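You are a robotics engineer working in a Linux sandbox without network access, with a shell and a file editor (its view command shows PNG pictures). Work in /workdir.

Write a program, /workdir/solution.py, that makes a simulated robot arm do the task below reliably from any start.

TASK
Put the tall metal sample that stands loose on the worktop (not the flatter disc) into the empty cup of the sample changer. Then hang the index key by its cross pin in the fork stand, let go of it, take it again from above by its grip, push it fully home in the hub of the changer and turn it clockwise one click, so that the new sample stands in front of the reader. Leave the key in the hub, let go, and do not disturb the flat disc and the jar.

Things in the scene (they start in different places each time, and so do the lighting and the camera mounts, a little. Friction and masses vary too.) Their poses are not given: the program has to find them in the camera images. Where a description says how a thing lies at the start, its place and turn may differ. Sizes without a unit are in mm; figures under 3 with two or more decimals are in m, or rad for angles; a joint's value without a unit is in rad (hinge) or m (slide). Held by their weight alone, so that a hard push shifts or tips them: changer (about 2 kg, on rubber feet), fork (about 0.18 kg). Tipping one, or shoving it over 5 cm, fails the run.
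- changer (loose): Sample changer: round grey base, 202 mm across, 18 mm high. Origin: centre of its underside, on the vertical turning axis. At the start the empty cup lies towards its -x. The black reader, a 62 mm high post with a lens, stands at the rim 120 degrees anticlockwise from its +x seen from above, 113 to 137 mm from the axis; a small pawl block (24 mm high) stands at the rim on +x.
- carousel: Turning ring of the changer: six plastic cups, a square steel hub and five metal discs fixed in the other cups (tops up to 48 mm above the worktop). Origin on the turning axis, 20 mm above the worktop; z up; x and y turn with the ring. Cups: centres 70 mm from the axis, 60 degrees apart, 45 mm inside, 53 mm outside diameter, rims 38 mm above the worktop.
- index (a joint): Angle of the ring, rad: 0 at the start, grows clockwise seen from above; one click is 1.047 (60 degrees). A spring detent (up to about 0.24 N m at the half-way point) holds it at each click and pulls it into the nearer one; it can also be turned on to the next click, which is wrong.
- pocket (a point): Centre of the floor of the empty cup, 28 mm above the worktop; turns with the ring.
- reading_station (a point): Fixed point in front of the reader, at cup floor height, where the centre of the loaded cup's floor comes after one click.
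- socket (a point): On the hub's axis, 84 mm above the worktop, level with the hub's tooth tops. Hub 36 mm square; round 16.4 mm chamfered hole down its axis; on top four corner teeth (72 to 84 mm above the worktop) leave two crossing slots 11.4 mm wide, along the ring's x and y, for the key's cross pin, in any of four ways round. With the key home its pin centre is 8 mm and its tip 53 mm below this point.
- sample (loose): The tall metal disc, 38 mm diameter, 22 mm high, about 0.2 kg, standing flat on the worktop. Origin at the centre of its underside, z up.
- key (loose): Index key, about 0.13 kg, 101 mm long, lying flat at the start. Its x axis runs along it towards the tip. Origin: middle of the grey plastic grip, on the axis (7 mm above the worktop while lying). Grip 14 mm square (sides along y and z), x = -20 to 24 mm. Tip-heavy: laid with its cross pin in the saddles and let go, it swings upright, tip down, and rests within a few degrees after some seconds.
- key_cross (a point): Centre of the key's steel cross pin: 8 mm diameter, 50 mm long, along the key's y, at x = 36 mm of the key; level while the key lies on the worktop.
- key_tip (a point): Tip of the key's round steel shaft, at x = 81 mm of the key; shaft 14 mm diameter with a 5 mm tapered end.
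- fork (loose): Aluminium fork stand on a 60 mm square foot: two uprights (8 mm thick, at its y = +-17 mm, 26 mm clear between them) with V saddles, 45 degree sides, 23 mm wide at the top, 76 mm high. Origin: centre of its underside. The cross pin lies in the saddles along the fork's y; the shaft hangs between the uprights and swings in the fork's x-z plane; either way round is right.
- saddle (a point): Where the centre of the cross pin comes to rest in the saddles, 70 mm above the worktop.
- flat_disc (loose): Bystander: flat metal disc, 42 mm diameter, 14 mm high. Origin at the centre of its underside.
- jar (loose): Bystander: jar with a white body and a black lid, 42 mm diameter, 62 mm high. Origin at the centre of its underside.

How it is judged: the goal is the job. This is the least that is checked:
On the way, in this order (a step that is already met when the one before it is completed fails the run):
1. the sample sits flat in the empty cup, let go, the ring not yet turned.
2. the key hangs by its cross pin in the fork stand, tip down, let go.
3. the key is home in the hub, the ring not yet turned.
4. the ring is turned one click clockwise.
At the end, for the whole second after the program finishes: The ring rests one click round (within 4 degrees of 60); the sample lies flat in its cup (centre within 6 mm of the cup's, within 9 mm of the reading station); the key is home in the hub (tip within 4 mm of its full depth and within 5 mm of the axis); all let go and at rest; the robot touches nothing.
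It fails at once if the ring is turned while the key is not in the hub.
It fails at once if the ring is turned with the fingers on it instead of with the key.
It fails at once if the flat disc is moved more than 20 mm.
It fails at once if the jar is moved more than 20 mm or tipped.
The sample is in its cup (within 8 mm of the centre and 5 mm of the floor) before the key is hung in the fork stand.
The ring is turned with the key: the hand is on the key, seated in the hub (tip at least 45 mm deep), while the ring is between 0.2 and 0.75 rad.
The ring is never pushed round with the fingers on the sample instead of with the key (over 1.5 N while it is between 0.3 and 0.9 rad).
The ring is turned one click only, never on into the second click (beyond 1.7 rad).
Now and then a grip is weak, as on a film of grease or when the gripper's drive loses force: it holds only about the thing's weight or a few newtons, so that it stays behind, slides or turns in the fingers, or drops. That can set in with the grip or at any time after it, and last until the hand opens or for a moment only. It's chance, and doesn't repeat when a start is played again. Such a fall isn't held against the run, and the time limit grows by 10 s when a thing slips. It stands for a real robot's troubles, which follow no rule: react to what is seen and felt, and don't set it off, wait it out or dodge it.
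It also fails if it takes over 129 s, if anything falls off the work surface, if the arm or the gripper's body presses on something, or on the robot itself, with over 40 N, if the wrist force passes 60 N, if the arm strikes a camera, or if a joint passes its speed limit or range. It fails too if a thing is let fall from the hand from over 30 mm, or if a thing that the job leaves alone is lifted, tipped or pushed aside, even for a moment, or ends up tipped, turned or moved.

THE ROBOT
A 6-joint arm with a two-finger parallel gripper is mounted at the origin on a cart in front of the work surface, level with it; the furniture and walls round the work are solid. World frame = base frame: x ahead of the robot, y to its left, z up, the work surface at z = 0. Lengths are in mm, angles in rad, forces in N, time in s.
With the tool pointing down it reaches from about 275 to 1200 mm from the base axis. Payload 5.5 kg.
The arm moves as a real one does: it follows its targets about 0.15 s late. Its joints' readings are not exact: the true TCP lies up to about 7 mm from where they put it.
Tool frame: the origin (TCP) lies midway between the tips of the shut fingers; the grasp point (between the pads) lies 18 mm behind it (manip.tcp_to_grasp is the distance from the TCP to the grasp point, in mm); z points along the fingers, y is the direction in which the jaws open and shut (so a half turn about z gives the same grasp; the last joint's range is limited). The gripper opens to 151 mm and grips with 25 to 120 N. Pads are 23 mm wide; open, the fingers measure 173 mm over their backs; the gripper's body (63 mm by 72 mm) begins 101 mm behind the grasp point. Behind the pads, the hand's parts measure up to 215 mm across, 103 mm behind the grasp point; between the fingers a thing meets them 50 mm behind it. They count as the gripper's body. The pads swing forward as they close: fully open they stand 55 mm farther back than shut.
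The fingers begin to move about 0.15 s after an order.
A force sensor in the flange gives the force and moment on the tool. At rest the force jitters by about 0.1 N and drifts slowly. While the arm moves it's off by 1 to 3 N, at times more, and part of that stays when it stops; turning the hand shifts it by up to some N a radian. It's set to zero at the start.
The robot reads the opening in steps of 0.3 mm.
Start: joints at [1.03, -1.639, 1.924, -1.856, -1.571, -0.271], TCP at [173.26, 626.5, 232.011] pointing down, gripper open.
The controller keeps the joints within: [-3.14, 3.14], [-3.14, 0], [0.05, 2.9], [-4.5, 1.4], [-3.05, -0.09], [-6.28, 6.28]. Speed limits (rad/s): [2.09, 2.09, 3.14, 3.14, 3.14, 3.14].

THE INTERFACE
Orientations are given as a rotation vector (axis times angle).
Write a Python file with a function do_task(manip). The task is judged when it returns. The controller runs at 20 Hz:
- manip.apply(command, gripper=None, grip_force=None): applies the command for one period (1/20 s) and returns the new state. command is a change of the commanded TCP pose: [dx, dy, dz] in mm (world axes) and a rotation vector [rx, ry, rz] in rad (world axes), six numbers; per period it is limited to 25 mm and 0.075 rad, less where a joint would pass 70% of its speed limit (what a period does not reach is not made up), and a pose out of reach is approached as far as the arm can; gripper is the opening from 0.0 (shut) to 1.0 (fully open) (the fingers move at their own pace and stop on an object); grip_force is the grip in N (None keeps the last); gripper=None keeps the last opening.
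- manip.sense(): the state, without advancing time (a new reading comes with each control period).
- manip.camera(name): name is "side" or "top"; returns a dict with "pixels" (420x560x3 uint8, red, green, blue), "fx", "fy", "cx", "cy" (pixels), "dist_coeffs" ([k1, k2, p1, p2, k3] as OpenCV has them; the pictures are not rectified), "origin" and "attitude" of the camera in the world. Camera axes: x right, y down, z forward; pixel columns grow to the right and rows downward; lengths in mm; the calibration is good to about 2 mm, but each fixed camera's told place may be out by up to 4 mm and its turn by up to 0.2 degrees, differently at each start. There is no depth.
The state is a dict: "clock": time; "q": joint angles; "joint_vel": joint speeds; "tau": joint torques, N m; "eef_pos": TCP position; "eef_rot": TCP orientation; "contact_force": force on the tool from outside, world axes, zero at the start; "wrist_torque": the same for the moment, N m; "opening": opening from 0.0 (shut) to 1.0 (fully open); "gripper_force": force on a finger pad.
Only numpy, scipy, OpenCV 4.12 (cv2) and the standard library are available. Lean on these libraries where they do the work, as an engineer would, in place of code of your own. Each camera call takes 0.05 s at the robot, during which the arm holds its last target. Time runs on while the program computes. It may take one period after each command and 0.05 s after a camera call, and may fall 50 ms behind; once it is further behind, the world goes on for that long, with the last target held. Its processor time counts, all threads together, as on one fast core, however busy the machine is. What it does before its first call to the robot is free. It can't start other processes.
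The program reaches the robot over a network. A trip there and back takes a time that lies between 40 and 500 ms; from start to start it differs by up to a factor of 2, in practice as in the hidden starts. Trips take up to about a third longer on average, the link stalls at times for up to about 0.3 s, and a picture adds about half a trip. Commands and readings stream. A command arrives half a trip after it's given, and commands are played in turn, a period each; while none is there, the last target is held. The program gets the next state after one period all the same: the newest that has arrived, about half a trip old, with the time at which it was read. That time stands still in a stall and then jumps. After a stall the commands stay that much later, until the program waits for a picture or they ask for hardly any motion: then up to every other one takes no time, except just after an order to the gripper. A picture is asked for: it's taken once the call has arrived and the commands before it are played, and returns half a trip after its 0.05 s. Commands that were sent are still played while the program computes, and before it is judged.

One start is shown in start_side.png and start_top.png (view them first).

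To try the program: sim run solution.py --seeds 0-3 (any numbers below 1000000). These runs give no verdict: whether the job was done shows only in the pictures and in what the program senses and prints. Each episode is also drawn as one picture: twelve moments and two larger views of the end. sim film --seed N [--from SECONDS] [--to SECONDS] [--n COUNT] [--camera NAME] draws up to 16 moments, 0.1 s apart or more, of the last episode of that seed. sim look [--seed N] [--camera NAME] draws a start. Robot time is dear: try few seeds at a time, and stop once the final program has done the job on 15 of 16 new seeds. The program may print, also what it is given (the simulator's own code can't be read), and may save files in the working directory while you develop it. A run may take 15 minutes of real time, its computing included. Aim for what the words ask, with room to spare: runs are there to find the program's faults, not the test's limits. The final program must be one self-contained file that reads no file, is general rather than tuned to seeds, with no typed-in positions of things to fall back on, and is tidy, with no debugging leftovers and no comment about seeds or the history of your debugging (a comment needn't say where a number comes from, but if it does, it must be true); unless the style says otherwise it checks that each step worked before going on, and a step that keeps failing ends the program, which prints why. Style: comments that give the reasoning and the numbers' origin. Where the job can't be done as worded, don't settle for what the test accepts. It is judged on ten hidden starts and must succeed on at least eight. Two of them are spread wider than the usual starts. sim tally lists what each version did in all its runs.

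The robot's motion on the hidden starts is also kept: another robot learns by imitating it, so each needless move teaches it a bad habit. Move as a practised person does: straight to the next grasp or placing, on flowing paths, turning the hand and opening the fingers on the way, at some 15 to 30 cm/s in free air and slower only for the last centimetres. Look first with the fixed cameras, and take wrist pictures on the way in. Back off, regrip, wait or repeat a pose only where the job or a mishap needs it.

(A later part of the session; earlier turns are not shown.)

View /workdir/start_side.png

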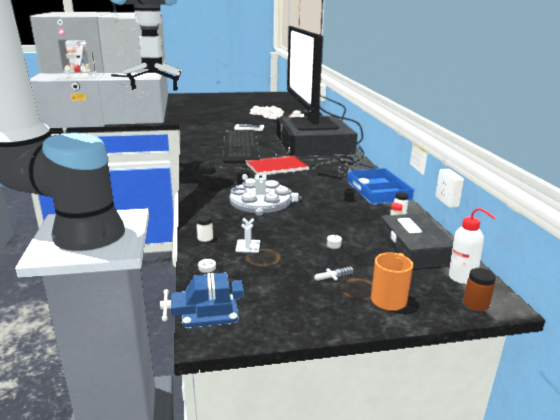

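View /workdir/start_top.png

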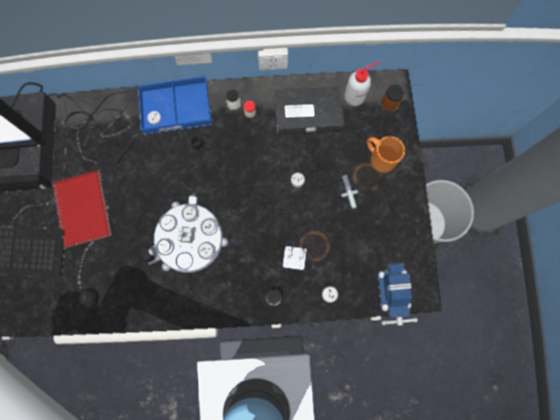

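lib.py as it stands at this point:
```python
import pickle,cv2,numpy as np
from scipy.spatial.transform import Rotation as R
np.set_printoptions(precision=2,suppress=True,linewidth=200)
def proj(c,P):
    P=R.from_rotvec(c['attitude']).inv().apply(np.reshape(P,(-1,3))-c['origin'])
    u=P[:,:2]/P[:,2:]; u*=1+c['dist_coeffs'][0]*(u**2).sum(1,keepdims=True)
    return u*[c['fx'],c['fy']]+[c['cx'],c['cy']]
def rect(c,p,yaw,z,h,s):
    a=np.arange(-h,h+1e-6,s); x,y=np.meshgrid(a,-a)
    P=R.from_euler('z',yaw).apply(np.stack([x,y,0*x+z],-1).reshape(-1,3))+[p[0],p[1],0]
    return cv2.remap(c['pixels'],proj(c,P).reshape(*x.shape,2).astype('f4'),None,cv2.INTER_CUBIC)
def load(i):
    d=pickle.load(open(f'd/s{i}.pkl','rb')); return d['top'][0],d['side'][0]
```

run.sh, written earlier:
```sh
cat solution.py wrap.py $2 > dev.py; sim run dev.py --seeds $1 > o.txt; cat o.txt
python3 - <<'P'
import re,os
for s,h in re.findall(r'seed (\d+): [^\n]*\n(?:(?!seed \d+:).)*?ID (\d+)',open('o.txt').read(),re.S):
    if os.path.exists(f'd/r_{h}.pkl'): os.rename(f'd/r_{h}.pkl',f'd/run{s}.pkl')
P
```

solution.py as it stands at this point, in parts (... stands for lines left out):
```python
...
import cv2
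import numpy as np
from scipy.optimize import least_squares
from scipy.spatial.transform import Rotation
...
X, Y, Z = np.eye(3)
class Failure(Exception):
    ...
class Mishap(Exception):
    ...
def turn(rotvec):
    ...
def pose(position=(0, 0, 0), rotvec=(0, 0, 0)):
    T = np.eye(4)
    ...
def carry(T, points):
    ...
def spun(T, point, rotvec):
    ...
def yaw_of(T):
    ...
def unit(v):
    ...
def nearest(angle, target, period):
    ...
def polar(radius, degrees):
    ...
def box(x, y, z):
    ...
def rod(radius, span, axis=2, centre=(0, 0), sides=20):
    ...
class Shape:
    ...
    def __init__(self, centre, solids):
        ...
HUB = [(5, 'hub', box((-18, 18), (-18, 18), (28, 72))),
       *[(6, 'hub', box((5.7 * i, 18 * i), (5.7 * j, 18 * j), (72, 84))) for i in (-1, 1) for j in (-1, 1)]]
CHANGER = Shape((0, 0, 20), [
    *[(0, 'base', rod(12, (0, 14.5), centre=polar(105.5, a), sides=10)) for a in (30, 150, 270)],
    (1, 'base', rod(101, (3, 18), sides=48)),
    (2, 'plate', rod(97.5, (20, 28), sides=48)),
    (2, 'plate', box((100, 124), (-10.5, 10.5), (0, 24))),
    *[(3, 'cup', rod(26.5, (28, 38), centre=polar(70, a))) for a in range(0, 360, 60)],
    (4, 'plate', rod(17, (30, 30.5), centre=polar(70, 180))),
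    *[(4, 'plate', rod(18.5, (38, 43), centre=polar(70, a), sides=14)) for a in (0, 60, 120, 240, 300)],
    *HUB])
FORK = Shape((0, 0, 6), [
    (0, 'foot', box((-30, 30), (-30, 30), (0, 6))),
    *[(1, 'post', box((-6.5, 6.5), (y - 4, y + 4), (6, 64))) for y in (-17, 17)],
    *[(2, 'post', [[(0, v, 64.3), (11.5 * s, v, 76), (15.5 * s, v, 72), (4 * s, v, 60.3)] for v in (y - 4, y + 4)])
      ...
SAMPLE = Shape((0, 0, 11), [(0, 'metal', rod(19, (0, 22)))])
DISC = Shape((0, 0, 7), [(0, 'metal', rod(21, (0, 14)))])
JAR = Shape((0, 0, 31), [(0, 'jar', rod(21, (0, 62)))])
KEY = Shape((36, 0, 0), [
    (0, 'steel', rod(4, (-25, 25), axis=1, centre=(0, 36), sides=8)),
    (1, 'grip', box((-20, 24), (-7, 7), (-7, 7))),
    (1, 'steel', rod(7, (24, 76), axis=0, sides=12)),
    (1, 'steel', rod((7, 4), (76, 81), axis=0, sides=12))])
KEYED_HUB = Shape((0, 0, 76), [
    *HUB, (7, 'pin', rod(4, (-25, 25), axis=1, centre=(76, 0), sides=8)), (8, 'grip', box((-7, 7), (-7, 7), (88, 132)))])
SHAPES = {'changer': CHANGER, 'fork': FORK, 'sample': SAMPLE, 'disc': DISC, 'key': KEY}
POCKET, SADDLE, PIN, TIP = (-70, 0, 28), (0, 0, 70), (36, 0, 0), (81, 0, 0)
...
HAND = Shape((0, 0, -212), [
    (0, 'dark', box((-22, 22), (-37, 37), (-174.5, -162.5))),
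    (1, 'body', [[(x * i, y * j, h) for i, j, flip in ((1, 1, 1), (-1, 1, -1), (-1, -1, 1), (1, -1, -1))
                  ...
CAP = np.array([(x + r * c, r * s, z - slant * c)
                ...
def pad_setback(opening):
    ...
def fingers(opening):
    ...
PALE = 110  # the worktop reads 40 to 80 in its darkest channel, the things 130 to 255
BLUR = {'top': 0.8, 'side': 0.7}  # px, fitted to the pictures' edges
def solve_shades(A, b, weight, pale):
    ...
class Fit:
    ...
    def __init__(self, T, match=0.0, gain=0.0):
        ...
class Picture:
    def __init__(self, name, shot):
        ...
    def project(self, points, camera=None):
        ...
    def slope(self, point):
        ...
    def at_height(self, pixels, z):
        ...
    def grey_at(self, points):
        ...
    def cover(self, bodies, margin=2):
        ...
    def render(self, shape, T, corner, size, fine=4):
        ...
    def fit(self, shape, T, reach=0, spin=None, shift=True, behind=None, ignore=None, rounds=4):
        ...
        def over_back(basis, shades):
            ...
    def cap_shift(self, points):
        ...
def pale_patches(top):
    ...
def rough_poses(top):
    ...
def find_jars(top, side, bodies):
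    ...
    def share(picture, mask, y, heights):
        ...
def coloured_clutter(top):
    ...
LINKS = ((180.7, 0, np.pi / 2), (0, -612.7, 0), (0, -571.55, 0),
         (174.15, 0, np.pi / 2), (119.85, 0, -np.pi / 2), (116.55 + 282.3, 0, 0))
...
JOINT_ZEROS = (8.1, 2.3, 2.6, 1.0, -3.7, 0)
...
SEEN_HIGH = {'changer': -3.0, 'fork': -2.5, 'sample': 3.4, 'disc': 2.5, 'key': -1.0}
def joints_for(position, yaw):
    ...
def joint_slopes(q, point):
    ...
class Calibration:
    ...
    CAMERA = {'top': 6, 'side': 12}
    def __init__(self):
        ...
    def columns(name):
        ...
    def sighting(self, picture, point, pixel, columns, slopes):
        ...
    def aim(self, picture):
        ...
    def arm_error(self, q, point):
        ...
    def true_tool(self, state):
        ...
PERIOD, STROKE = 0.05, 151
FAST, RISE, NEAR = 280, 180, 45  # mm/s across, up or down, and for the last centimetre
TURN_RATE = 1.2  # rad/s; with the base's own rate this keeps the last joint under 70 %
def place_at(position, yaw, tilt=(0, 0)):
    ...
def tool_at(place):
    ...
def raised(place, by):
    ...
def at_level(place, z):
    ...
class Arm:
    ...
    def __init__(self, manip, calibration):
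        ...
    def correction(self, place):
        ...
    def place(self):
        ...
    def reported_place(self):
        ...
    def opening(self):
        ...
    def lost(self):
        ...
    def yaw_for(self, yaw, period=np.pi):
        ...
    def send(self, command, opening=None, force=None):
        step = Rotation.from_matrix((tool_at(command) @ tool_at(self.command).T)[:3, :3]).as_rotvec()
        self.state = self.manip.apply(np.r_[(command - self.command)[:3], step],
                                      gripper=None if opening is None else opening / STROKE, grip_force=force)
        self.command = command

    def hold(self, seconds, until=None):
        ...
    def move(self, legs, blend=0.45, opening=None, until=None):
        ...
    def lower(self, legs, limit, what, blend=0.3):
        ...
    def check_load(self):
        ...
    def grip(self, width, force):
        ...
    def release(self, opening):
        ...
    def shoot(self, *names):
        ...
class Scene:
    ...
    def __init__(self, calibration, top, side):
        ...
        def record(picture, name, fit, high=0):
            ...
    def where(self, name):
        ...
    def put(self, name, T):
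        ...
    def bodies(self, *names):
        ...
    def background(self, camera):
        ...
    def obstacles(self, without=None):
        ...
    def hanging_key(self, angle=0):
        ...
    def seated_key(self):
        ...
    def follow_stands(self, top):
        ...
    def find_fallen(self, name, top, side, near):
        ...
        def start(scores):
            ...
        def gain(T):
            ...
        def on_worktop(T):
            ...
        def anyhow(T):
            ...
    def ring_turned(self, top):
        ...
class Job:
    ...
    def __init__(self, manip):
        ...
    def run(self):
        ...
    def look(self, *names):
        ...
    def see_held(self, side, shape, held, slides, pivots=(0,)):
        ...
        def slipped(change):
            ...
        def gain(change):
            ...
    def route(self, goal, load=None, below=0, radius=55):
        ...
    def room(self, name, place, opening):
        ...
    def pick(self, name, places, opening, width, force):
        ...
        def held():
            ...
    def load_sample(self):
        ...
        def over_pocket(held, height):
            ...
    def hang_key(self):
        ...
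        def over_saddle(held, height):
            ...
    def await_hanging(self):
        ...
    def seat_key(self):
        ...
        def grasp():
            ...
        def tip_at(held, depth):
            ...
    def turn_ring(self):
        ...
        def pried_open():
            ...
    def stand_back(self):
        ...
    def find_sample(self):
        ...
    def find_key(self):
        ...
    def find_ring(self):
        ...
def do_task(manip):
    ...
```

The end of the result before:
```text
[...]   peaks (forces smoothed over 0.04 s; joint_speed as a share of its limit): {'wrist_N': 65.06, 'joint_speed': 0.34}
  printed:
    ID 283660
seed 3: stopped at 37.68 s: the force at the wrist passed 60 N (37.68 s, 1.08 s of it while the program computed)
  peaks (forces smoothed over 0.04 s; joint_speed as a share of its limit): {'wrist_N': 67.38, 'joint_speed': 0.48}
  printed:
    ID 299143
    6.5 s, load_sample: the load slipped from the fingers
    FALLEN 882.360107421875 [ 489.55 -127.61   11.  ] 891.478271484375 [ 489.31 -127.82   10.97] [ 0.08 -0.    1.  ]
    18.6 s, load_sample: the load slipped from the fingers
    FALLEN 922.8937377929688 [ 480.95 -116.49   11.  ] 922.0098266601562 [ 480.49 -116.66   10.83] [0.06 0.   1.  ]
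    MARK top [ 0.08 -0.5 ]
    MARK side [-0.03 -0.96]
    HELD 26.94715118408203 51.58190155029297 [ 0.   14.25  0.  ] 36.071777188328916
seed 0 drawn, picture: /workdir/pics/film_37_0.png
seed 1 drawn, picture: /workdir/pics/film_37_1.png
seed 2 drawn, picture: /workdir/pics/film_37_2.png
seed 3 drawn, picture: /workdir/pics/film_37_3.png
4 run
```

```bash
cd /workdir; ls d; cat > tl.py <<'E'
from lib import *
import sys
d=pickle.load(open(f'd/run{sys.argv[1]}.pkl','rb'))
for s in d['log']:
    if float(sys.argv[2])<=s['clock']<=float(sys.argv[3]): print(round(s['clock'],2),s['c'][:3],s['eef_pos'],s['contact_force'],s['wrist_torque'],s['g'] and round(s['g']*151),round(s['opening']*151,1),round(s['gripper_force'],1))
E
python3 tl.py 0 4.6 6;python3 tl.py 3 5 6.6; sim film --seed 0 --from 4.2 --to 5.7 --n 8; sim film --seed 3 --from 5 --to 7.5 --n 12
```

```text
all.pkl
bundle.pkl
c_274751.pkl
c_278740.pkl
c_280356.pkl
c_287172.pkl
c_298500.pkl
e1.pkl
run0.pkl
run1.pkl
run2.pkl
run3.pkl
run4.pkl
s0.pkl
s1.pkl
s10.pkl
s11.pkl
s12.pkl
s13.pkl
s14.pkl
s15.pkl
s16.pkl
s17.pkl
s18.pkl
s19.pkl
s2.pkl
s3.pkl
s4.pkl
s5.pkl
s6.pkl
s7.pkl
s8.pkl
s9.pkl
4.63 [  2.31 -13.66  -2.  ] [ 404.32 -134.5   114.62] [ 6.93 -5.78  0.38] [-2.59  0.12 -0.21] 56 56.0 0.0
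4.68 [  2.31 -13.66  -2.  ] [ 406.6  -148.16  112.63] [ 4.97 -9.58  1.9 ] [-2.61  0.17 -0.23] 56 56.0 0.0
4.73 [  2.31 -13.66  -2.  ] [ 408.89 -161.84  110.64] [ 6.91 -7.67  2.23] [-2.63  0.22 -0.22] 56 56.0 0.0
4.78 [  2.31 -13.66  -2.  ] [ 411.17 -175.51  108.64] [ 4.92 -7.8   0.41] [-2.64  0.28 -0.23] 56 56.0 0.0
4.83 [  2.31 -13.66  -2.  ] [ 413.45 -189.18  106.64] [ 5.94 -7.23 -0.01] [-2.65  0.34 -0.24] 56 56.0 0.0
4.88 [  2.31 -13.66  -2.  ] [ 415.74 -202.85  104.63] [ 6.66 -8.59  1.95] [-2.66  0.39 -0.25] 56 56.0 0.0
4.93 [  2.3  -13.6   -2.04] [ 418.02 -216.54  102.63] [ 7.01 -5.79  1.48] [-2.69  0.44 -0.24] 56 56.0 0.0
4.97 [  2.23 -13.16  -2.26] [ 419.92 -227.93  100.96] [ 6.07 -8.55  0.65] [-2.69  0.49 -0.24] 56 56.0 0.0
5.03 [  2.03 -12.01  -2.85] [ 422.22 -241.61   98.95] [ 6.55 -8.03  0.27] [-2.68  0.53 -0.25] 56 56.0 0.0
5.08 [  1.7  -10.05  -3.86] [ 424.49 -255.28   96.94] [ 5.63 -9.03 -1.27] [-2.69  0.58 -0.26] 56 56.0 0.0
5.13 [ 1.28 -7.52 -5.16] [ 427.16 -271.24   94.6 ] [ 3.3  -8.57 -1.75] [-2.7   0.65 -0.27] 56 56.0 0.0
5.19 [ 0.83 -4.86 -6.52] [ 429.83 -287.2    92.25] [  4.99 -10.62   0.02] [-2.69  0.69 -0.28] 56 56.0 0.0
5.22 [ 0.45 -2.57 -7.66] [ 431.36 -296.31   90.92] [  7.5  -10.     0.59] [-2.7   0.72 -0.27] 56 56.0 0.0
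5.26 [ 0.18 -1.   -8.25] [ 432.88 -305.43   89.57] [ 6.18 -9.58  1.29] [-2.69  0.75 -0.28] 56 56.0 0.0
5.31 [ 0.05 -0.23 -8.07] [ 435.16 -319.08   87.55] [  6.39 -10.17  -1.06] [-2.72  0.8  -0.3 ] 56 56.0 0.0
5.38 [ 0.02 -0.03 -7.2 ] [ 438.16 -337.06   84.71] [ 5.33 -8.25  0.75] [-2.7   0.85 -0.3 ] 56 56.0 0.0
5.42 [ 0.02 -0.02 -5.94] [ 440.3  -349.97   82.27] [ 4.93 -8.86  0.11] [-2.7   0.88 -0.34] 56 56.0 0.0
5.47 [ 0.01 -0.02 -4.59] [ 442.23 -361.83   79.27] [ 5.13 -9.96  1.41] [-2.7   0.9  -0.35] 56 56.0 0.0
5.53 [ 0.01 -0.01 -3.33] [ 444.12 -373.6    74.69] [  5.74 -10.49   2.12] [-2.7   0.92 -0.36] 56 56.0 0.0
5.58 [ 0.01 -0.01 -2.28] [ 445.37 -381.48   69.63] [  4.41 -10.42   2.24] [-2.71  0.93 -0.37] 56 56.0 0.0
5.01 [ 0.   -0.   -1.17] [ 507.86 -148.05   64.69] [ 0.93 -2.51 -0.42] [-1.15 -0.48 -0.  ] 56 56.0 0.0
5.06 [ 0.   -0.   -0.72] [ 508.08 -148.53   56.13] [ 0.87 -2.71 -0.52] [-1.16 -0.53 -0.01] 56 56.0 0.0
5.1 [ 0.   -0.   -0.37] [ 508.18 -148.76   49.19] [-0.17 -3.83 -1.27] [-1.17 -0.58 -0.01] 56 56.0 0.0
5.14 [ 0.   -0.   -0.13] [ 508.21 -148.87   42.62] [ 0.46 -2.18 -0.94] [-1.19 -0.64 -0.02] 56 56.0 0.0
5.17 [ 0.   -0.   -0.02] [ 508.22 -148.91   37.76] [ 0.45 -3.43 -1.61] [-1.21 -0.67 -0.02] 56 56.0 0.0
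5.26 [0. 0. 0.] [ 508.2  -148.94   27.59] [ 1.37 -3.46 -1.53] [-1.23 -0.73 -0.03] 0.0 56.0 0.0
5.3 [0. 0. 0.] [ 508.19 -148.92   23.68] [ 0.79 -2.28 -2.31] [-1.22 -0.75 -0.01] 0.0 56.0 0.0
5.33 [0. 0. 0.] [ 508.19 -148.92   21.11] [ 0.65 -1.94 -1.53] [-1.24 -0.75 -0.02] 0.0 56.0 0.0
5.39 [0. 0. 0.] [ 508.21 -148.94   17.69] [ 0.37 -2.16 -0.88] [-1.22 -0.78 -0.02] 0.0 56.0 0.0
5.47 [0. 0. 0.] [ 508.22 -148.95   14.77] [ 0.02 -1.83 -1.43] [-1.21 -0.77 -0.01] 0.0 56.0 0.0
5.52 [0. 0. 0.] [ 508.23 -148.96   13.59] [ 0.08 -1.81 -1.54] [-1.2  -0.76 -0.01] 0.0 56.0 0.0
5.57 [0. 0. 0.] [ 508.25 -148.97   12.84] [ 0.45 -1.93 -0.85] [-1.19 -0.77 -0.01] 0.0 56.0 0.0
5.62 [0. 0. 0.] [ 508.26 -148.98   12.4 ] [ 0.43 -2.05 -1.23] [-1.19 -0.75 -0.02] 0.0 56.0 0.0
5.67 [0. 0. 0.] [ 508.27 -148.99   12.16] [ 0.11 -2.14 -0.61] [-1.19 -0.76 -0.  ] 0.0 56.0 0.0
5.72 [0. 0. 0.] [ 508.29 -149.     12.02] [ 0.26 -1.93 -0.61] [-1.18 -0.76 -0.02] 0.0 54.4 0.0
5.75 [0. 0. 0.] [ 508.3  -149.01   11.98] [ 0.49 -1.91 -0.7 ] [-1.18 -0.76 -0.01] 0.0 49.7 0.0
5.81 [0. 0. 0.] [ 508.33 -148.94   11.96] [1.57 1.38 3.17] [ 0.3  -0.76 -0.39] 0.0 40.5 1.3
5.87 [0. 0. 0.] [ 508.45 -149.1    12.15] [-0.89 -1.24  7.31] [0.2  0.44 0.04] 0.0 37.3 24.6
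5.92 [-0.    0.    0.17] [ 508.46 -149.09   12.17] [-0.84 -1.39  6.85] [0.15 0.35 0.02] 0.0 37.3 24.6
5.96 [-0.    0.    0.79] [ 508.46 -149.08   12.17] [-0.81 -1.33  6.96] [0.18 0.32 0.  ] 0.0 37.3 24.6
6.01 [-0.01  0.01  1.97] [ 508.48 -149.08   12.17] [ 1.68 -3.12  6.6 ] [-0.49 -0.62 -0.19] 0.0 37.3 24.8
6.05 [-0.01  0.01  3.6 ] [ 508.64 -149.2    12.21] [ 0.67 -1.64  6.54] [-0.15 -0.29 -0.14] 0.0 37.3 24.0
6.11 [-0.02  0.02  5.4 ] [ 508.66 -149.22   12.22] [ 0.56 -1.42  6.46] [-0.16 -0.28 -0.14] 0.0 37.3 24.0
6.17 [-0.03  0.02  7.03] [ 508.67 -149.21   12.22] [ 0.64 -1.19  6.33] [-0.15 -0.27 -0.15] 0.0 37.3 24.0
6.22 [-0.03  0.03  8.21] [ 508.68 -149.22   12.21] [ 0.72 -1.63  5.43] [-0.3  -0.51 -0.18] 0.0 37.7 18.3
6.26 [-0.03  0.03  8.83] [ 508.68 -149.22   12.2 ] [ 1.32 -1.53  4.97] [-0.37 -0.57 -0.18] 0.0 38.0 17.2
6.3 [-0.03  0.03  9.  ] [ 508.67 -149.23   12.24] [ 1.28 -1.97  3.87] [-0.59 -0.76 -0.19] 0.0 38.0 16.9
6.35 [-0.03  0.03  9.  ] [ 508.6  -149.28   12.45] [ 0.64 -2.33  1.8 ] [-1.16 -0.65 -0.01] 0.0 38.0 16.2
6.41 [-0.03  0.03  9.  ] [ 508.49 -149.24   13.33] [ 1.41 -2.29  0.52] [-1.28 -0.73 -0.  ] 0.0 38.0 13.0
6.47 [-0.    0.2   8.89] [ 508.35 -149.1    15.47] [ 0.79 -4.97 -0.33] [-1.79 -0.79  0.13] 0.0 36.7 4.8
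6.51 [0.13 0.93 8.41] [ 508.51 -149.19   18.18] [ 2.2  -4.83  6.91] [-0.7  -0.84 -0.1 ] 0.0 30.4 6.9
6.55 [0. 0. 0.] [ 508.48 -149.19   21.81] [-0.19 -1.84 -3.03] [-1.24 -0.78 -0.03] 46 19.6 0.0
6.6 [0. 0. 0.] [ 508.23 -148.98   27.3 ] [ 0.6  -2.06 -0.67] [-1.23 -0.73 -0.02] 46 6.6 0.0
picture: /workdir/pics/part_0_0.png
picture: /workdir/pics/part_1_3.png
```

```bash
cd /workdir; python3 - <<'E'
s=open('solution.py').read()
s=s.replace("(tool_at(command) @ tool_at(self.command).T)[:3, :3]","tool_at(command)[:3, :3] @ tool_at(self.command)[:3, :3].T")
open('solution.py','w').write(s)
E
bash run.sh 0-1
```

```text
seed 0: stopped at 12.31 s: the force at the wrist passed 60 N (12.31 s, 0.21 s of it while the program computed)
  peaks (forces smoothed over 0.04 s; joint_speed as a share of its limit): {'wrist_N': 60.48, 'joint_speed': 0.37}
  printed:
    ID 296891
    MARK top [-0.52 -1.54]
    MARK side [-0.39  0.14]
    HELD 29.43381118774414 41.2028694152832 [0. 6. 0.] 35.43893899204244
seed 1: ran (35.95 s, 0.26 s of it while the program computed)
  peaks (forces smoothed over 0.04 s; joint_speed as a share of its limit): {'wrist_N': 12.45, 'joint_speed': 0.43}
  printed:
    ID 299141
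    MARK top [-0.63 -0.38]
    MARK side [-0.04 -0.05]
    HELD 9.099928855895996 9.78831958770752 [ 0.   -2.25  0.  ] 36.071777188328916
    MARK side [ 0.08 -0.13]
    HELD 234.80657958984375 238.98870849609375 [-1.  0.  0.] 10.758249336870028
    MARK side [-0.16  0.17]
    STIR 23.35 0
    HANG 70.40581512451172 -8.881784197001252e-16
    MARK side [0.23 0.02]
    HELD 135.1756134033203 135.1756134033203 [0. 0. 0.] 12.97318302387268
    HOME True 0.33600206426233115
    TURN 0.38195435013867185 0.09636592305308675 12.97318302387268
seed 0 drawn, picture: /workdir/pics/film_39_0.png
seed 1 drawn, picture: /workdir/pics/film_39_1.png
2 run
```

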